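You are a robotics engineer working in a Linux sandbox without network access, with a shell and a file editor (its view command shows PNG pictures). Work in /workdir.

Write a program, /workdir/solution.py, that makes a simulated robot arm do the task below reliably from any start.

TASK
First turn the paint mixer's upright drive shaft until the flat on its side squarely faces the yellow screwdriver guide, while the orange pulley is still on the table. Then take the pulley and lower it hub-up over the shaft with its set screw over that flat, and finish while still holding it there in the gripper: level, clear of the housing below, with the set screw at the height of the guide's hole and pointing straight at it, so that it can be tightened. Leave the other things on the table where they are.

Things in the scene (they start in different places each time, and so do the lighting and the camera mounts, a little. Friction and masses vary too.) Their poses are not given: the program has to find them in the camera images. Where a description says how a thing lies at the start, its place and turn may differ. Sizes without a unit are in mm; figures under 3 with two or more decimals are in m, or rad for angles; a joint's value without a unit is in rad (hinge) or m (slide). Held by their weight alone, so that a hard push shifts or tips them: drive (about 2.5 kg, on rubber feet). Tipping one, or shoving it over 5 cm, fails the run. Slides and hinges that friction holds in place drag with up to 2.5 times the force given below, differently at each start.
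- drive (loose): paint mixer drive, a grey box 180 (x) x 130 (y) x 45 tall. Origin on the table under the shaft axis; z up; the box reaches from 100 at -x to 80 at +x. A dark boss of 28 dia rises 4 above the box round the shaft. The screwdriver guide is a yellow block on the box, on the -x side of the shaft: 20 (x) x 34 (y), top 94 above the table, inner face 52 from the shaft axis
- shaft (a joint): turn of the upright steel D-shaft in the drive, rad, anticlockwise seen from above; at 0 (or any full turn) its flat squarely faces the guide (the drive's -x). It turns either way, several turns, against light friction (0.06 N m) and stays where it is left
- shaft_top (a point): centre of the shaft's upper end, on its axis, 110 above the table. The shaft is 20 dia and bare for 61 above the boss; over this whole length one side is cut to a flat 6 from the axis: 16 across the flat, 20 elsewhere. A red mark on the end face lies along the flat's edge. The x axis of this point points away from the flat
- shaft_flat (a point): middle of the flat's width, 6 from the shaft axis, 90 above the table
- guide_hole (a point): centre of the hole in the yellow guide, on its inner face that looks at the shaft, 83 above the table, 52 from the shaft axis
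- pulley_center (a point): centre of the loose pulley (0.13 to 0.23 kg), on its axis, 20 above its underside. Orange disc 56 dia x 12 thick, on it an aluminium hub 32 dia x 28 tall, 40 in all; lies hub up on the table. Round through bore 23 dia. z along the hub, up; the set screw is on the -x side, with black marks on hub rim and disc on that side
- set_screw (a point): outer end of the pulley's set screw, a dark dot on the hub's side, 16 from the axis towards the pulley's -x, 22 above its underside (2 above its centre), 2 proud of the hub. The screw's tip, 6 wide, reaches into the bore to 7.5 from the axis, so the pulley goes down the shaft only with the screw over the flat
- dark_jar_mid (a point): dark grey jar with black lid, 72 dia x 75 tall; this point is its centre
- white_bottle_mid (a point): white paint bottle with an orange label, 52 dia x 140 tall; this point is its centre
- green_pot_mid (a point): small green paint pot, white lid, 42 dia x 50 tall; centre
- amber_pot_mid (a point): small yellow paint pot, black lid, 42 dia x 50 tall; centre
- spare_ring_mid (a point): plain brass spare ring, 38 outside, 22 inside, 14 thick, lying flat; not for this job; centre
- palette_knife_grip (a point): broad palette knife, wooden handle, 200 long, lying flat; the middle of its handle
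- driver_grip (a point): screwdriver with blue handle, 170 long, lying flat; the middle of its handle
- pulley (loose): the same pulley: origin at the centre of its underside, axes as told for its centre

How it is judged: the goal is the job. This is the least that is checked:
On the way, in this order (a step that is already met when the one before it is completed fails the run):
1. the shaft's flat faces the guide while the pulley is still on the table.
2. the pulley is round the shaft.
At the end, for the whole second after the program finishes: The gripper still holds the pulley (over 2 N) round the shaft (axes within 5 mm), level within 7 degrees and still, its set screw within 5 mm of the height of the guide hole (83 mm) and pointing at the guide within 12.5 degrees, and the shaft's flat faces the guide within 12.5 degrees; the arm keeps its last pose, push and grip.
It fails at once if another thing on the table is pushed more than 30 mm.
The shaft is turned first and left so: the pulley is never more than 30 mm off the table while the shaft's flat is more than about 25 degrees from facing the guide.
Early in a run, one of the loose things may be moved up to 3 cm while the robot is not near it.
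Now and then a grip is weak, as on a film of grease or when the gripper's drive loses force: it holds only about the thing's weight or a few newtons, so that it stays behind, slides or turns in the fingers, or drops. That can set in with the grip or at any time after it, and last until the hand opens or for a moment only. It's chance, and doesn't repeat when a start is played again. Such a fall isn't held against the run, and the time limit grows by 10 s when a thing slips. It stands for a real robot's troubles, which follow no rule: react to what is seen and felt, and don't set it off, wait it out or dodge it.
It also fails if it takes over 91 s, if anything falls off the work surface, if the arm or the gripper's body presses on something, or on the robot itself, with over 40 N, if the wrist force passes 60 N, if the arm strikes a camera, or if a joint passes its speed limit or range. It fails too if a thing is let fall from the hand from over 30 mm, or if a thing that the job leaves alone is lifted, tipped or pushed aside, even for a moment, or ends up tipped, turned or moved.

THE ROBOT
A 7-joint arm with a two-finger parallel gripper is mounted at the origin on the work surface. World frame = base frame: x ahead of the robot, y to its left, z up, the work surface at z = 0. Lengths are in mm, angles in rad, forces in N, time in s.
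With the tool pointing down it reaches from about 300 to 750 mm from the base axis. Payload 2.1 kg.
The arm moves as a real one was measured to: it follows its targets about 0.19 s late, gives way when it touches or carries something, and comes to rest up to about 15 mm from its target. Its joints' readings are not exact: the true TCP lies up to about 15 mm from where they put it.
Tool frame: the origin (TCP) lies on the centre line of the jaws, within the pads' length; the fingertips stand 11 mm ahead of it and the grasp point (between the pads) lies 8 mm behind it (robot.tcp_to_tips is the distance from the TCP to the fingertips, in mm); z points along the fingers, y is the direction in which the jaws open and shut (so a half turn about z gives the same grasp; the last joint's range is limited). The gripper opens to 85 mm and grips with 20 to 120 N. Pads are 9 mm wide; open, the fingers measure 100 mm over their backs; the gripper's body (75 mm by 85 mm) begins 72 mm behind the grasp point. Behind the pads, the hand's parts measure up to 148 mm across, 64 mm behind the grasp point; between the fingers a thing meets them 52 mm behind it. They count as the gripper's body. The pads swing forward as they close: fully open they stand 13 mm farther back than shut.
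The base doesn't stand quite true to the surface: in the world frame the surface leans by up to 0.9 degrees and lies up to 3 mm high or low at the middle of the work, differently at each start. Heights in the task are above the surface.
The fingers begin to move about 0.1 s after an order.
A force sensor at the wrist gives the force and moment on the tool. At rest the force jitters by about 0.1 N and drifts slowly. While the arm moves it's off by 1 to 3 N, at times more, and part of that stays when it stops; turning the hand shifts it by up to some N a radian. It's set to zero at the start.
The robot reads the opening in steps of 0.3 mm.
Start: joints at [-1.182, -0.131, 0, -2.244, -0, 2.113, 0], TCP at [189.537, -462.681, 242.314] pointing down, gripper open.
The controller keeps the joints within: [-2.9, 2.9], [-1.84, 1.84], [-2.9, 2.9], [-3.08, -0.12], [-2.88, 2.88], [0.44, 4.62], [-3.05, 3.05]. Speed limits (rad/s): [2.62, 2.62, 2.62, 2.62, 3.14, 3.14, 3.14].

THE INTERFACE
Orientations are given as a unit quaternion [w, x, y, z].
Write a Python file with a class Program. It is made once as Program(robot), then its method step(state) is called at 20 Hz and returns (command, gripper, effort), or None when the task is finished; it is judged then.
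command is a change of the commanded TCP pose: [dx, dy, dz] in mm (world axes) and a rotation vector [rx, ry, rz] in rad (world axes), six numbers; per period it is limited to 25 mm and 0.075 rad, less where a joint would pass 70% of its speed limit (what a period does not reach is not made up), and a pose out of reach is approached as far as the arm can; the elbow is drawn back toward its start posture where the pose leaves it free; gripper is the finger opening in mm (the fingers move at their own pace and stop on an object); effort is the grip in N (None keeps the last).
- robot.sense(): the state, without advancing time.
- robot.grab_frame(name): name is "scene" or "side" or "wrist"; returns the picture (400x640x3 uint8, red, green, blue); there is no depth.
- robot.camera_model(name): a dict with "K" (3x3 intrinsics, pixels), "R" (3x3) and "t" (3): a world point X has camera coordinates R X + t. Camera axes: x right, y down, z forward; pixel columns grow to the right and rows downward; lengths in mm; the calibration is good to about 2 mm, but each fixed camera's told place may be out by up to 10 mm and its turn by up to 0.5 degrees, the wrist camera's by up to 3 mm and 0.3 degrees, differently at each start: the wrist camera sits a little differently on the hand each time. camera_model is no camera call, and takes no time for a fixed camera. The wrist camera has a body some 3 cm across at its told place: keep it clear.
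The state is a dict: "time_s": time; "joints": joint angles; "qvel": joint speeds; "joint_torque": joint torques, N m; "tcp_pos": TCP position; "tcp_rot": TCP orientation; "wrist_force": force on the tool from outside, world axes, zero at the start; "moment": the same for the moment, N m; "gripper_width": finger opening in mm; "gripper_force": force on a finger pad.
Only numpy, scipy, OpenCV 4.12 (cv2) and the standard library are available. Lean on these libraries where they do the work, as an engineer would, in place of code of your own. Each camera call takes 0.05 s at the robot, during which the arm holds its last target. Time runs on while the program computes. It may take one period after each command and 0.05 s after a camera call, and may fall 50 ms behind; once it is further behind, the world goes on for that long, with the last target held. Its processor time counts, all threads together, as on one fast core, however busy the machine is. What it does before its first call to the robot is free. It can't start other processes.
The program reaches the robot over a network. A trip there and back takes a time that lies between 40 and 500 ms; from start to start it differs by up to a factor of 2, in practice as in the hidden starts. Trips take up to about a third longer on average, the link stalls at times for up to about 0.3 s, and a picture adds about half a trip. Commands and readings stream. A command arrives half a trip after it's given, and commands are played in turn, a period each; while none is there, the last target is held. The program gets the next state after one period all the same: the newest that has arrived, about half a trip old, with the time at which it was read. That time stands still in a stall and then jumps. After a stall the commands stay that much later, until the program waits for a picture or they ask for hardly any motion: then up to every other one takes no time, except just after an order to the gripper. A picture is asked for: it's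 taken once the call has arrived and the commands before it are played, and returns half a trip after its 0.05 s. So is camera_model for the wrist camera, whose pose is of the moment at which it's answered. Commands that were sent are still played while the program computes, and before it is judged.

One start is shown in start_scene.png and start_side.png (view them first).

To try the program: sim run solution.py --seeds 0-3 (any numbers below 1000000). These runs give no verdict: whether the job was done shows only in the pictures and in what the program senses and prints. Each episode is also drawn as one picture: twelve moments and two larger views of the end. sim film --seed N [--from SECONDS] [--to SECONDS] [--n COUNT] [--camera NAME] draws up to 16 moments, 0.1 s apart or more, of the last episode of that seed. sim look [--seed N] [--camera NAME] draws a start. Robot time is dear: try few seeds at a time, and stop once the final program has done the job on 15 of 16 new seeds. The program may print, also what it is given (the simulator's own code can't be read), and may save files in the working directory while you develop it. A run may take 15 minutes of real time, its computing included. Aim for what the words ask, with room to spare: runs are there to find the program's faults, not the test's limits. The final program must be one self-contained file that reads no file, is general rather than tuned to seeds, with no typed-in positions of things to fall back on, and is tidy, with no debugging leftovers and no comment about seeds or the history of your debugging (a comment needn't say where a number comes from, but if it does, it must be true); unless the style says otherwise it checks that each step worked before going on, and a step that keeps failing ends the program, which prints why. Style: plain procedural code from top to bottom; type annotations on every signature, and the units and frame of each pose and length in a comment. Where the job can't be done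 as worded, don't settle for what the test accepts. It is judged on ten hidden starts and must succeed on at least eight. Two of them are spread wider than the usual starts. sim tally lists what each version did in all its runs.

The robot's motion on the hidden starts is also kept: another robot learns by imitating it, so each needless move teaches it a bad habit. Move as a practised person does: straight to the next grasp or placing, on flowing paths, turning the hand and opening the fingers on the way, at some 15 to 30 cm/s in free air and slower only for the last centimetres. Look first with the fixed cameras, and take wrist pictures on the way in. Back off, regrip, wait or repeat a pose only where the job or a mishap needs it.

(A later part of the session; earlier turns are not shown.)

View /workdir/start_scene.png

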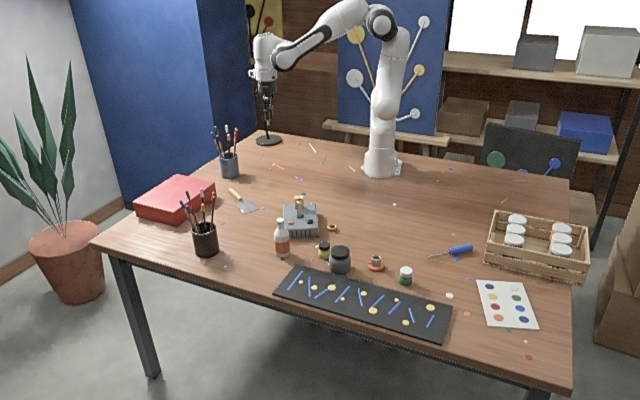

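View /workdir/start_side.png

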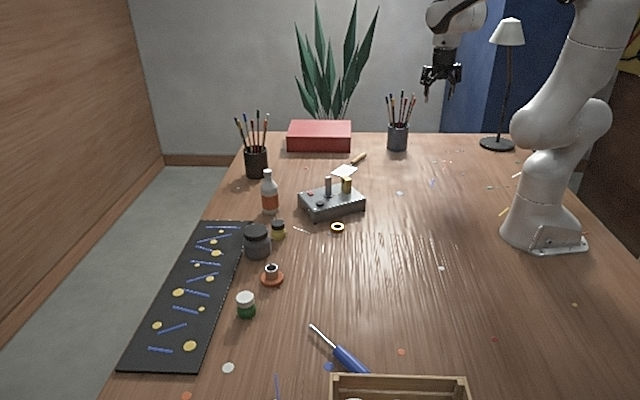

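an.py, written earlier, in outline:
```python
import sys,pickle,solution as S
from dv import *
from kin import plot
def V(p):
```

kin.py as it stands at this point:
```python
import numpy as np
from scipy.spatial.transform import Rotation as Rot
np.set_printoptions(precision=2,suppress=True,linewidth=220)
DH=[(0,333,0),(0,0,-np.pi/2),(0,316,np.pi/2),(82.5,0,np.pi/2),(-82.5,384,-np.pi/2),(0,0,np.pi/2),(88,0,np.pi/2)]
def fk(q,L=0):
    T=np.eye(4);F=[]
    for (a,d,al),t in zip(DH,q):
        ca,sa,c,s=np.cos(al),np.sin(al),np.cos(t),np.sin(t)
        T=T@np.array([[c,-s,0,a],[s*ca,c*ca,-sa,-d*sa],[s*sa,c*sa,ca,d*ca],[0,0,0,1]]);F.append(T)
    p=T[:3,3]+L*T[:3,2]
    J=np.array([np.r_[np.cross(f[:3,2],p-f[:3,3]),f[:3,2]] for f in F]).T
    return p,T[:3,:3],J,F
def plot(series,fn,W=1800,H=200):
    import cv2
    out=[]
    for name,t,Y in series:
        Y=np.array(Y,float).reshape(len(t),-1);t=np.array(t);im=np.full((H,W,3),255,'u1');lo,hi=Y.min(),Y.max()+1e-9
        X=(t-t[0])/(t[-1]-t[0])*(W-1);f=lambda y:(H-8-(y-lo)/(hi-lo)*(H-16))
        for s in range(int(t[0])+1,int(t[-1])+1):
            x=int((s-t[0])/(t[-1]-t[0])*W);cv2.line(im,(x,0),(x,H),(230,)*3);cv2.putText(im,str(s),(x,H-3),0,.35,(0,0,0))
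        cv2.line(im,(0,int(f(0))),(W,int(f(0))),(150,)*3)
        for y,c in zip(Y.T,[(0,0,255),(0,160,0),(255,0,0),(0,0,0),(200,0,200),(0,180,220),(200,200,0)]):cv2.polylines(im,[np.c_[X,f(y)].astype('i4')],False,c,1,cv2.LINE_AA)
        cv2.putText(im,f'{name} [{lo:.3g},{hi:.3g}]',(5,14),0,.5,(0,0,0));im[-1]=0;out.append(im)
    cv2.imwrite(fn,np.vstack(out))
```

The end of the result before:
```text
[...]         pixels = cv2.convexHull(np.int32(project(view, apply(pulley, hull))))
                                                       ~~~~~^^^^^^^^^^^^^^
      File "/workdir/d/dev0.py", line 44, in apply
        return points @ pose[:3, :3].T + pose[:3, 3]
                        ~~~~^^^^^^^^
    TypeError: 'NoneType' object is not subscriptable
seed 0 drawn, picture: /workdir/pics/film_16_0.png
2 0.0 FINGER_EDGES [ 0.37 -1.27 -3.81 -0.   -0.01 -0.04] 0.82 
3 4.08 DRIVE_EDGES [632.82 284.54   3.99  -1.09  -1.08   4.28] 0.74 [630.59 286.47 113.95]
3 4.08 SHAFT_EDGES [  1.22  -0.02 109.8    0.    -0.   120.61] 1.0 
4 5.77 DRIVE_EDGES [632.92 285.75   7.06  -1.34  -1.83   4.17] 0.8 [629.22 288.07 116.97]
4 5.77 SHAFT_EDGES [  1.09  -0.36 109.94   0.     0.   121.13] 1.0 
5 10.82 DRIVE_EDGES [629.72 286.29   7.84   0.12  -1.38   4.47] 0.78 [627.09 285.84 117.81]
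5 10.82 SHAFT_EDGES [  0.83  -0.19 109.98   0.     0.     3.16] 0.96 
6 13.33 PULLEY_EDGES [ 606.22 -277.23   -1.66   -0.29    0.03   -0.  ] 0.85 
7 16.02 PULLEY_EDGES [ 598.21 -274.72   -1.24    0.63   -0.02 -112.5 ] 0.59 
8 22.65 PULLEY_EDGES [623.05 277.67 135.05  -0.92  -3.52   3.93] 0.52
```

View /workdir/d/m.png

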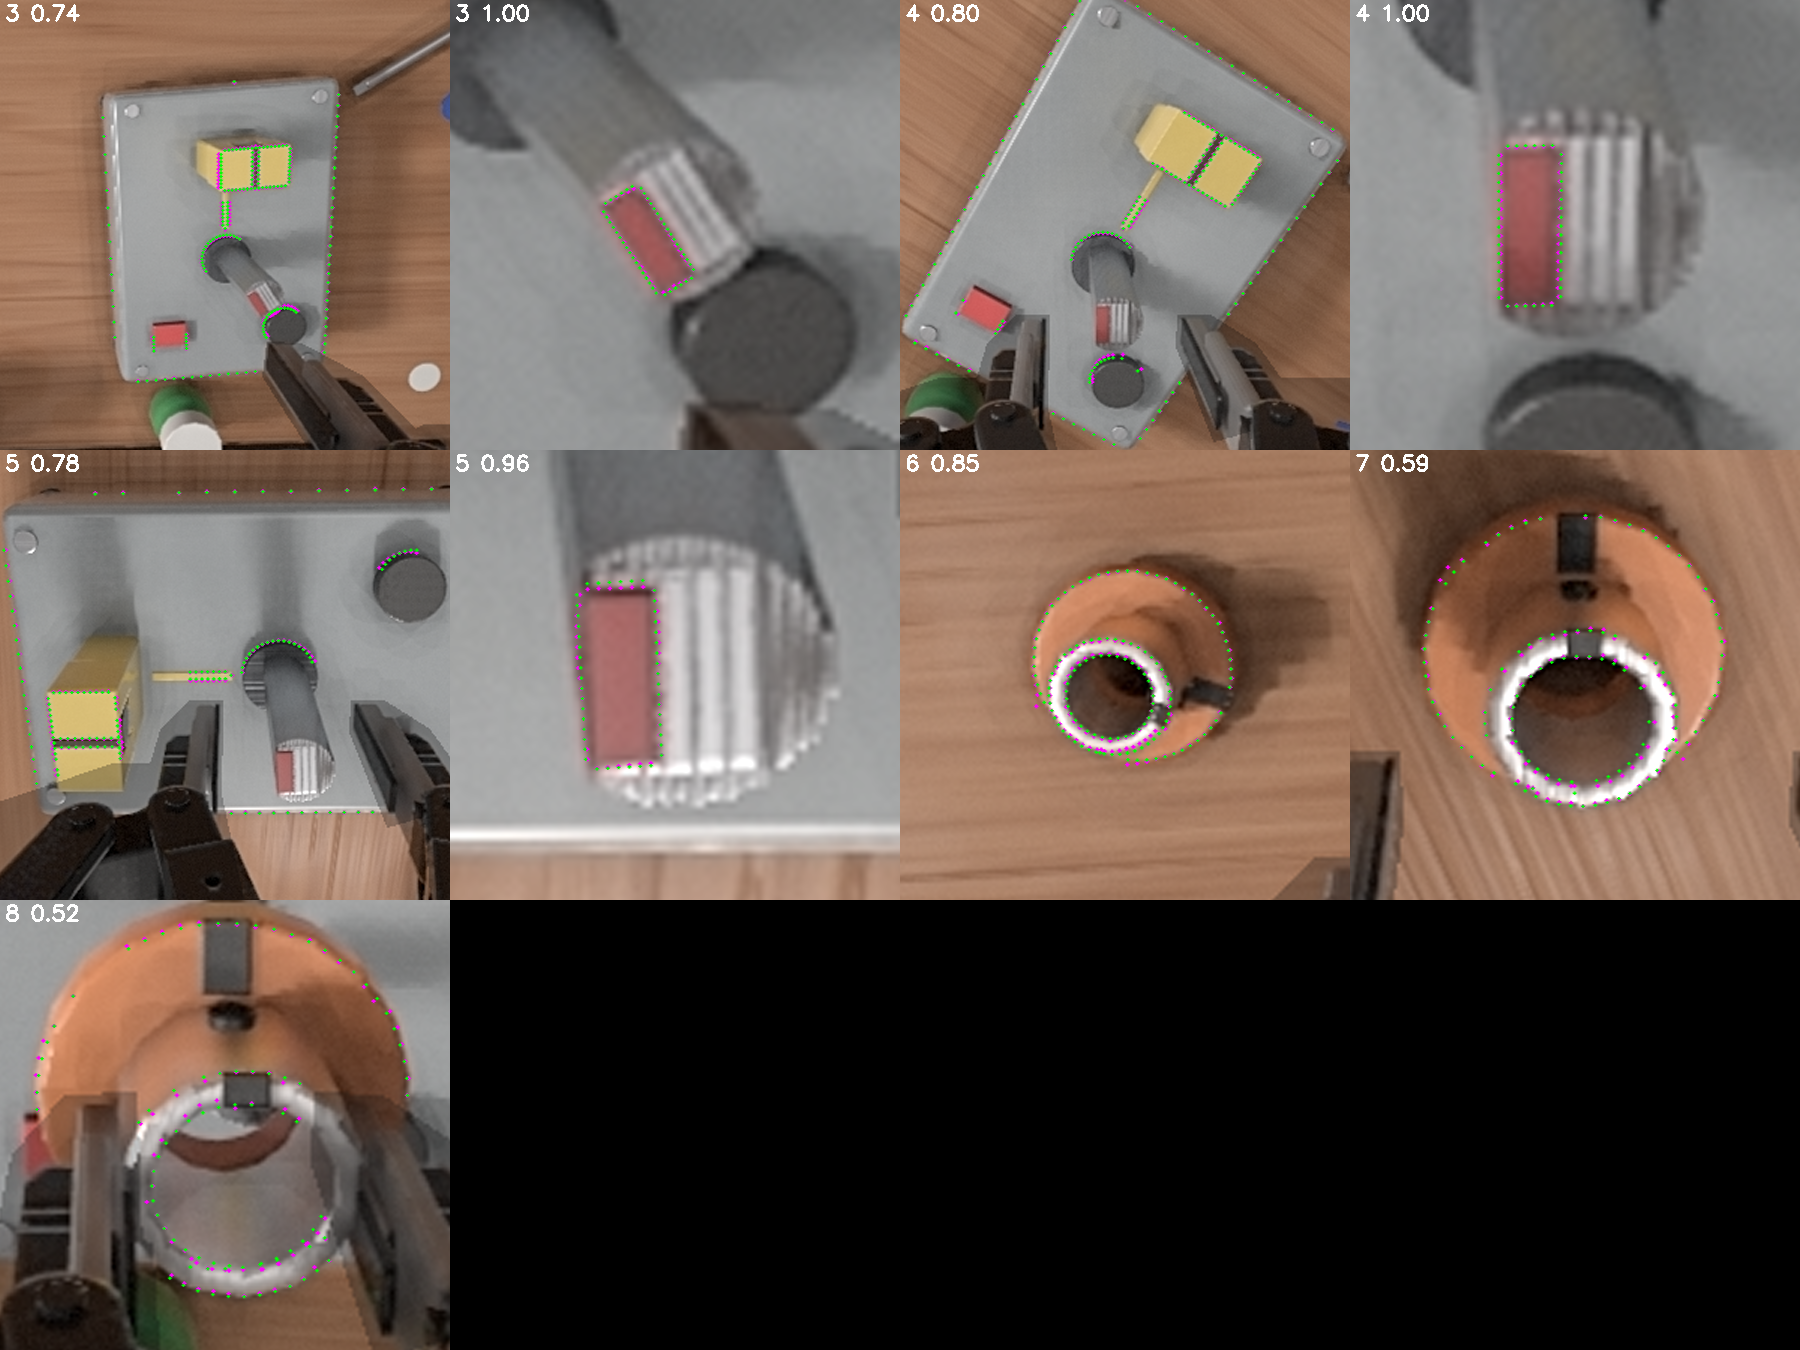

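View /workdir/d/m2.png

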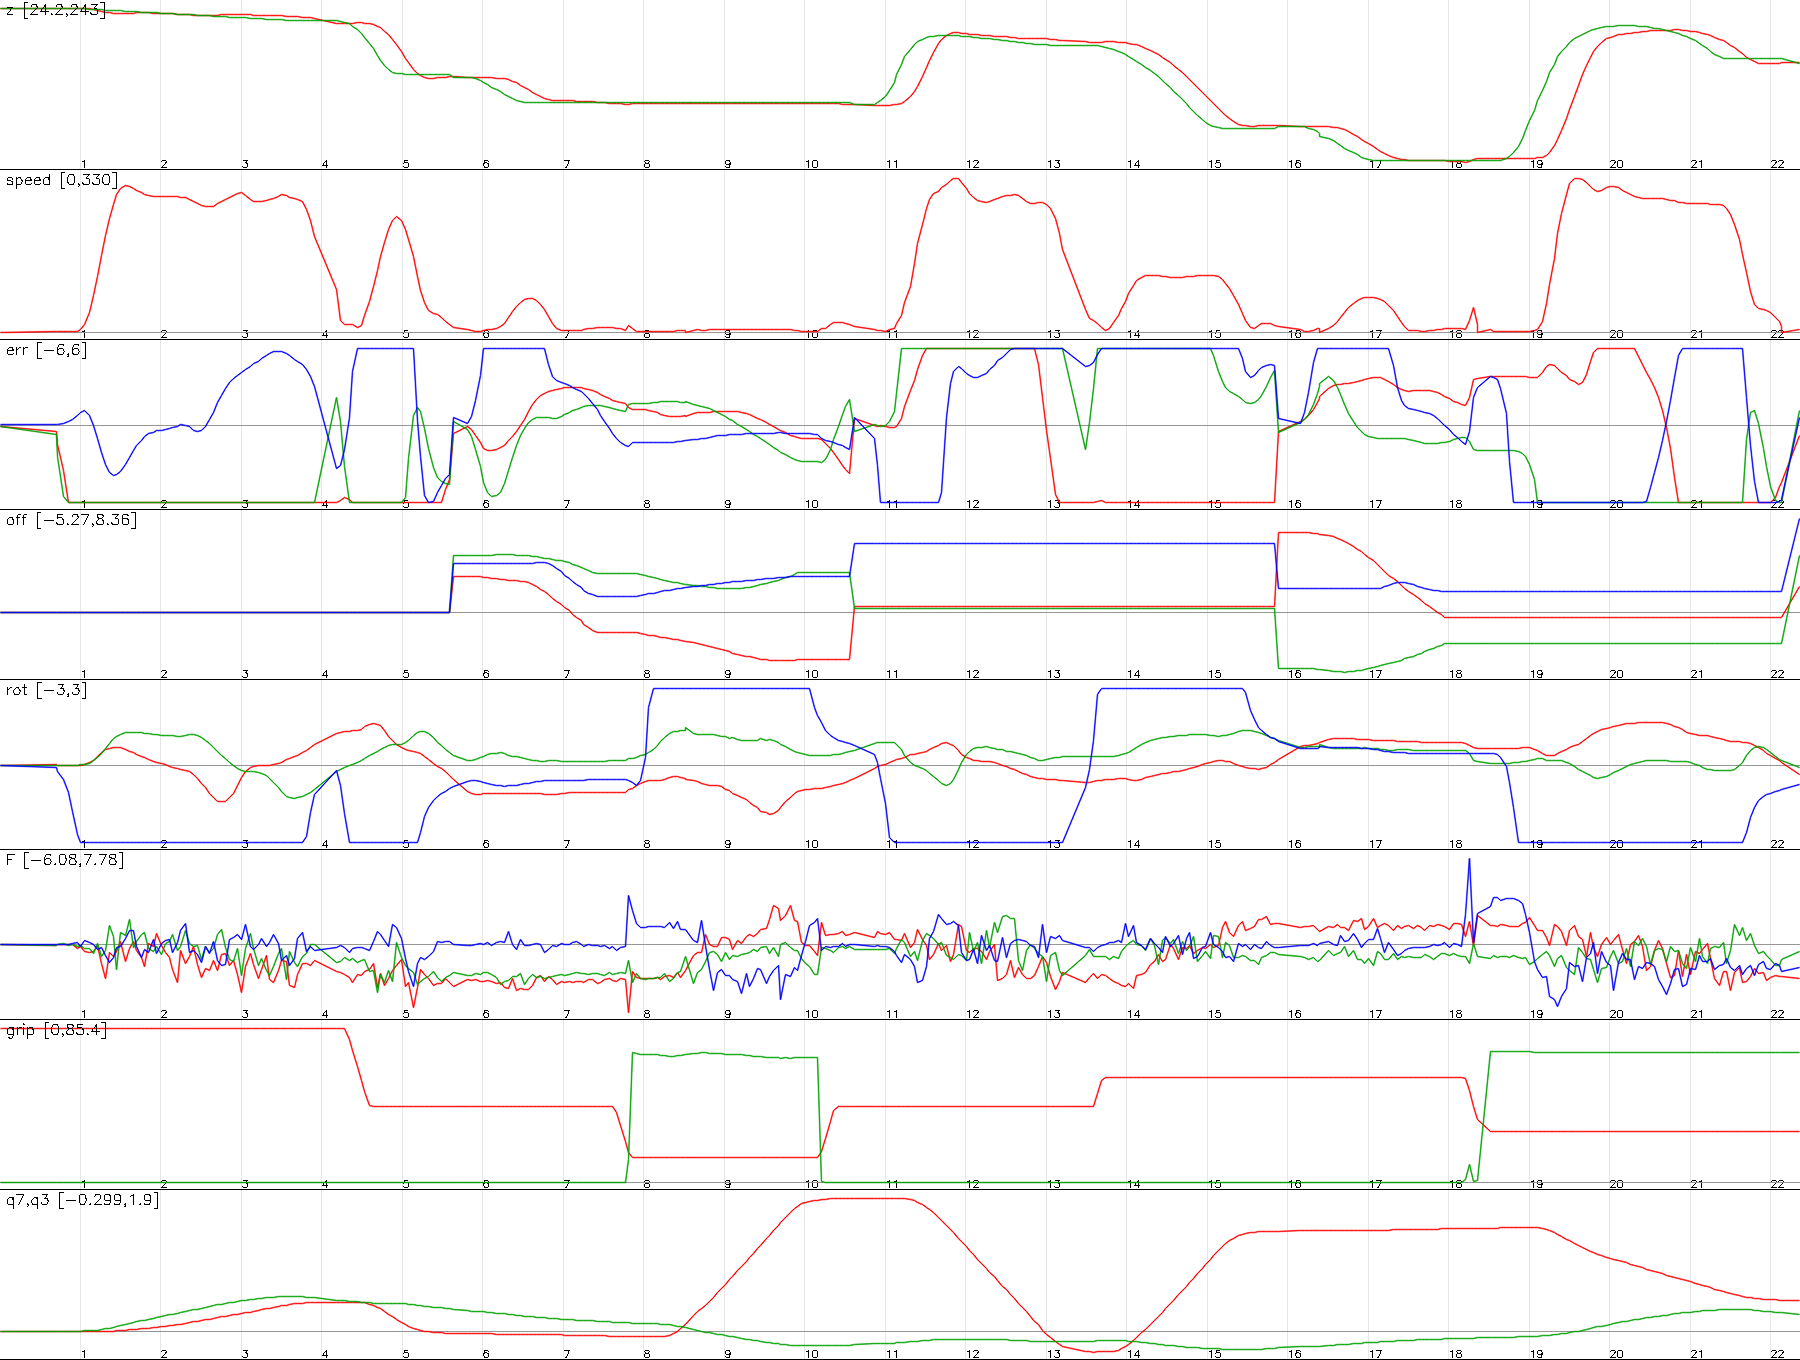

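```bash
cd /workdir; cat > a.py <<'E'
from an import *
L=pickle.load(open('d/r0.pkl','rb'));I=[]
for i,n,g,p,q,cam in L['fits'][-2:]:
    v=V(L['pics'][i]);p=S.measure_pulley(v,[p],(3,3,3,.01,.01)) if q>.55 else p
    for z in(12,40,0):
        h=32 if z<20 else 20
        g=np.linspace(-h,h,600);X,Y=np.meshgrid(g,g,indexing='ij');U=S.project(v,S.apply(p,np.stack([X,Y,X*0+z],-1)))
        Z=cv2.remap(v.rgb,U.astype('f4'),None,cv2.INTER_CUBIC)
        for r in((28,) if z<20 else(11.5,16)):
            for a in np.arange(32)*np.pi/16: cv2.circle(Z,(int(300+r*300/h*np.cos(a)),int(300+r*300/h*np.sin(a))),2,(0,255,0),-1)
        I.append(Z)
tile(I,3)
E
python3 a.py
cat > armsim.py <<'E'
from kin import *
MS=[4.970684,.646926,3.228604,3.587895,1.225946,1.666555,1.8]
CM=np.array([(.003875,.002081,-.04762),(-.003141,-.02872,.003495),(.027518,.039252,-.066502),(-.05317,.104419,.027454),(-.011953,.041065,-.038437),(.060149,-.014117,-.010517),(0,0,.125)])
IN=np.array([(.02,.02,.0091),(.008,.028,.026),(.037,.036,.011),(.026,.02,.028),(.0355,.0295,.0086),(.002,.0044,.0054),(.02,.02,.006)])
L=287.43;Q0=np.array([-1.182,-.131,0,-2.244,0,2.113,0])
def jac(F,p,n=7):
    J=np.zeros((6,7));Z=np.array([f[:3,2] for f in F[:n]]);O=np.array([f[:3,3] for f in F[:n]])/1e3
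    J[:3,:n]=np.cross(Z,p-O).T;J[3:,:n]=Z.T;return J
KQ=np.array([40,30,50,25,35,25,10.]);KX=np.array([750,750,750,15,15,15.]);DQ=np.array([4,6,5,5,3,2,1.]);DX=np.array([37,37,37,2,2,2.])
P0=dict(f=np.array([.8,.9,.8,1,1.15,.65,.4]),b=np.zeros(7),ks=1,ds=1,arm=.1,null=.02,delay=.03,lp=.02)
class Sim:
    def __init__(s,q,P=P0):
        s.P=P;s.q=q.copy();s.v=np.zeros(7);s.qd=q.copy();s.qf=q.copy();s.load=np.zeros(3);s.lam=np.zeros(7);s.upd()
    def upd(s):
        p,R,_,F=fk(s.q,L);s.p,s.R=p,R;M=np.eye(7)*s.P['arm']
        for i in range(7):
            J=jac(F,F[i][:3,3]/1e3+F[i][:3,:3]@CM[i],i+1);Rr=F[i][:3,:3];M+=MS[i]*J[:3].T@J[:3]+J[3:].T@(Rr*IN[i])@Rr.T@J[3:]
        J=jac(F,F[6][:3,3]/1e3+.107*F[6][:3,2]);s.Jt=jac(F,p/1e3);s.M=M
        s.K=(np.diag(KQ)+J.T*KX@J)*s.P['ks'];s.D=(np.diag(DQ)+J.T*DX@J)*s.P['ds']
    def ik(s,T):
        for it in range(3):
            p,R,_,F=fk(s.qd,L);J=jac(F,p/1e3);Ji=np.linalg.pinv(J)
            s.qd=s.qd+Ji@np.r_[(T[:3,3]-p)/1e3,Rot.from_matrix(T[:3,:3]@R.T).as_rotvec()]+((np.eye(7)-Ji@J)@(Q0-s.qd)*s.P['null'] if it==0 else 0)
    def run(s,T):
        n=max(int(round(T/.0125)),1);h=T/n;A=s.M+h*s.D+h*h*s.K;Ai=np.linalg.inv(A);f=s.P['f'];dg=np.diag(Ai)
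        for _ in range(n):
            s.qf+=(s.qd-s.qf)*min(1,h/s.P['lp'])
            v=Ai@(s.M@s.v+h*(s.K@(s.qf-s.q)+s.P['b']+s.Jt[:3].T@s.load+s.lam))
            for it in range(3):
                for i in range(7):
                    l=min(f[i],max(-f[i],s.lam[i]-v[i]/(h*dg[i])));v+=Ai[:,i]*h*(l-s.lam[i]);s.lam[i]=l
            s.v=v;s.q=s.q+h*v
        s.upd()
E
cat > fit.py <<'E'
from armsim import *
import pickle,sys
from scipy.optimize import least_squares
l,_=pickle.load(open('d/p1.pkl','rb'));l=l[:470]
t=np.array([s[0]['time_s'] for s in l]);Q=np.array([s[0]['joints'] for s in l]);PP=np.array([s[0]['tcp_pos'] for s in l])
T=[]
for s,c,q in l: M=np.eye(4);M[:3,3]=c;M[:3,:3]=Rot.from_quat(q).as_matrix();T.append(M)
def sim(P):
    S=Sim(Q[0],P);tp=[]
    for k in range(len(t)):
        still=k and np.abs(T[k][:3]-T[k-1][:3]).max()<1e-6
        nxt=t[k+1]-.05 if k+1<len(t) and t[k+1]-t[k]<.4 and not still and k and np.abs(T[k-1][:3]-T[k-2][:3]).max()<1e-6 else t[k]
        tp.append(max(tp[-1]+(.025 if still else .05),nxt+P['delay']) if k else 0)
    out=[];pp=[]
    for k in range(len(t)-1):
        out.append(S.q);pp.append(S.p);S.ik(T[k]);S.run(tp[k+1]-tp[k])
    return np.array([np.interp(t,tp[:-1],o) for o in np.array(out).T]).T,np.array([np.interp(t,tp[:-1],o) for o in np.array(pp).T]).T
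def mk(x): return dict(f=x[:7],b=np.r_[0,x[7],0,x[8],0,0,0],ks=1,ds=x[9],arm=x[10],null=x[11],delay=x[12],lp=.02)
def res(x):
    q,p=sim(mk(x));return np.r_[((q-Q)*[30,200,30,200,100,200,50]).ravel(),(p-PP).ravel()]
x=np.r_[P0['f'],0,0,1,.1,.02,.08]
from multiprocessing import Pool
st=np.r_[[.05]*9,.05,.02,.002,.01]
with Pool(4) as pool:
    for it in range(9):
        R=pool.map(res,[x]+[x+np.eye(13)[i]*st[i] for i in range(13)]);r=R[0];J=np.array([a-r for a in R[1:]]).T;w=1/(1+r**2)
        print(np.median(abs(r)),x.round(3).tolist());x=x-st*np.linalg.solve(J.T*w@J+np.eye(13)*.3,J.T*w@r)*1.3;x[10]=max(x[10],.02)
q,p=sim(mk(x));pickle.dump(mk(x),open('d/P.pkl','wb'));C=np.array([m[:3,3] for m in T])
plot([(n,t,np.c_[PP[:,i]-C[:,i],p[:,i]-C[:,i]].clip(-10,10)) for i,n in enumerate('xyz')]+[(f'q{i+1}',t,np.c_[Q[:,i],q[:,i]]) for i in(2,4)],'d/m2.png')
E
time OMP_NUM_THREADS=1 OPENBLAS_NUM_THREADS=1 python3 fit.py
```

View /workdir/d/m.png

View /workdir/d/m2.png

```text
5.133059784805077 [0.8, 0.9, 0.8, 1.0, 1.15, 0.65, 0.4, 0.0, 0.0, 1.0, 0.1, 0.02, 0.08]
4.110144546379743 [0.706, 0.944, 0.352, 1.14, 1.039, 0.556, 0.151, 0.286, -0.598, 1.081, 0.09, 0.044, 0.117]
3.519703251920049 [0.773, 1.047, -0.092, 1.194, 0.883, 0.504, 0.025, 0.508, -0.868, 1.008, 0.02, 0.064, 0.157]
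3.0078958600796124 [0.676, 1.262, -0.758, 1.25, 0.796, 0.497, 0.046, 0.777, -0.989, 1.066, 0.02, 0.072, 0.172]
2.8825410991165903 [0.463, 1.468, -1.15, 1.263, 0.769, 0.527, 0.09, 1.032, -1.034, 1.123, 0.022, 0.078, 0.179]
2.7298104203106845 [0.302, 1.615, -1.384, 1.277, 0.815, 0.552, 0.155, 1.181, -1.042, 1.114, 0.038, 0.083, 0.183]
2.7063374127379802 [0.219, 1.695, -1.534, 1.295, 0.867, 0.571, 0.215, 1.238, -1.047, 1.106, 0.057, 0.086, 0.185]
2.7102824766884783 [0.149, 1.739, -1.648, 1.304, 0.913, 0.586, 0.27, 1.256, -1.048, 1.098, 0.069, 0.09, 0.186]
2.716924855186363 [0.066, 1.765, -1.734, 1.309, 0.946, 0.596, 0.361, 1.26, -1.045, 1.086, 0.071, 0.093, 0.187]

real	0m30.961s
user	1m45.117s
sys	0m0.146s
```

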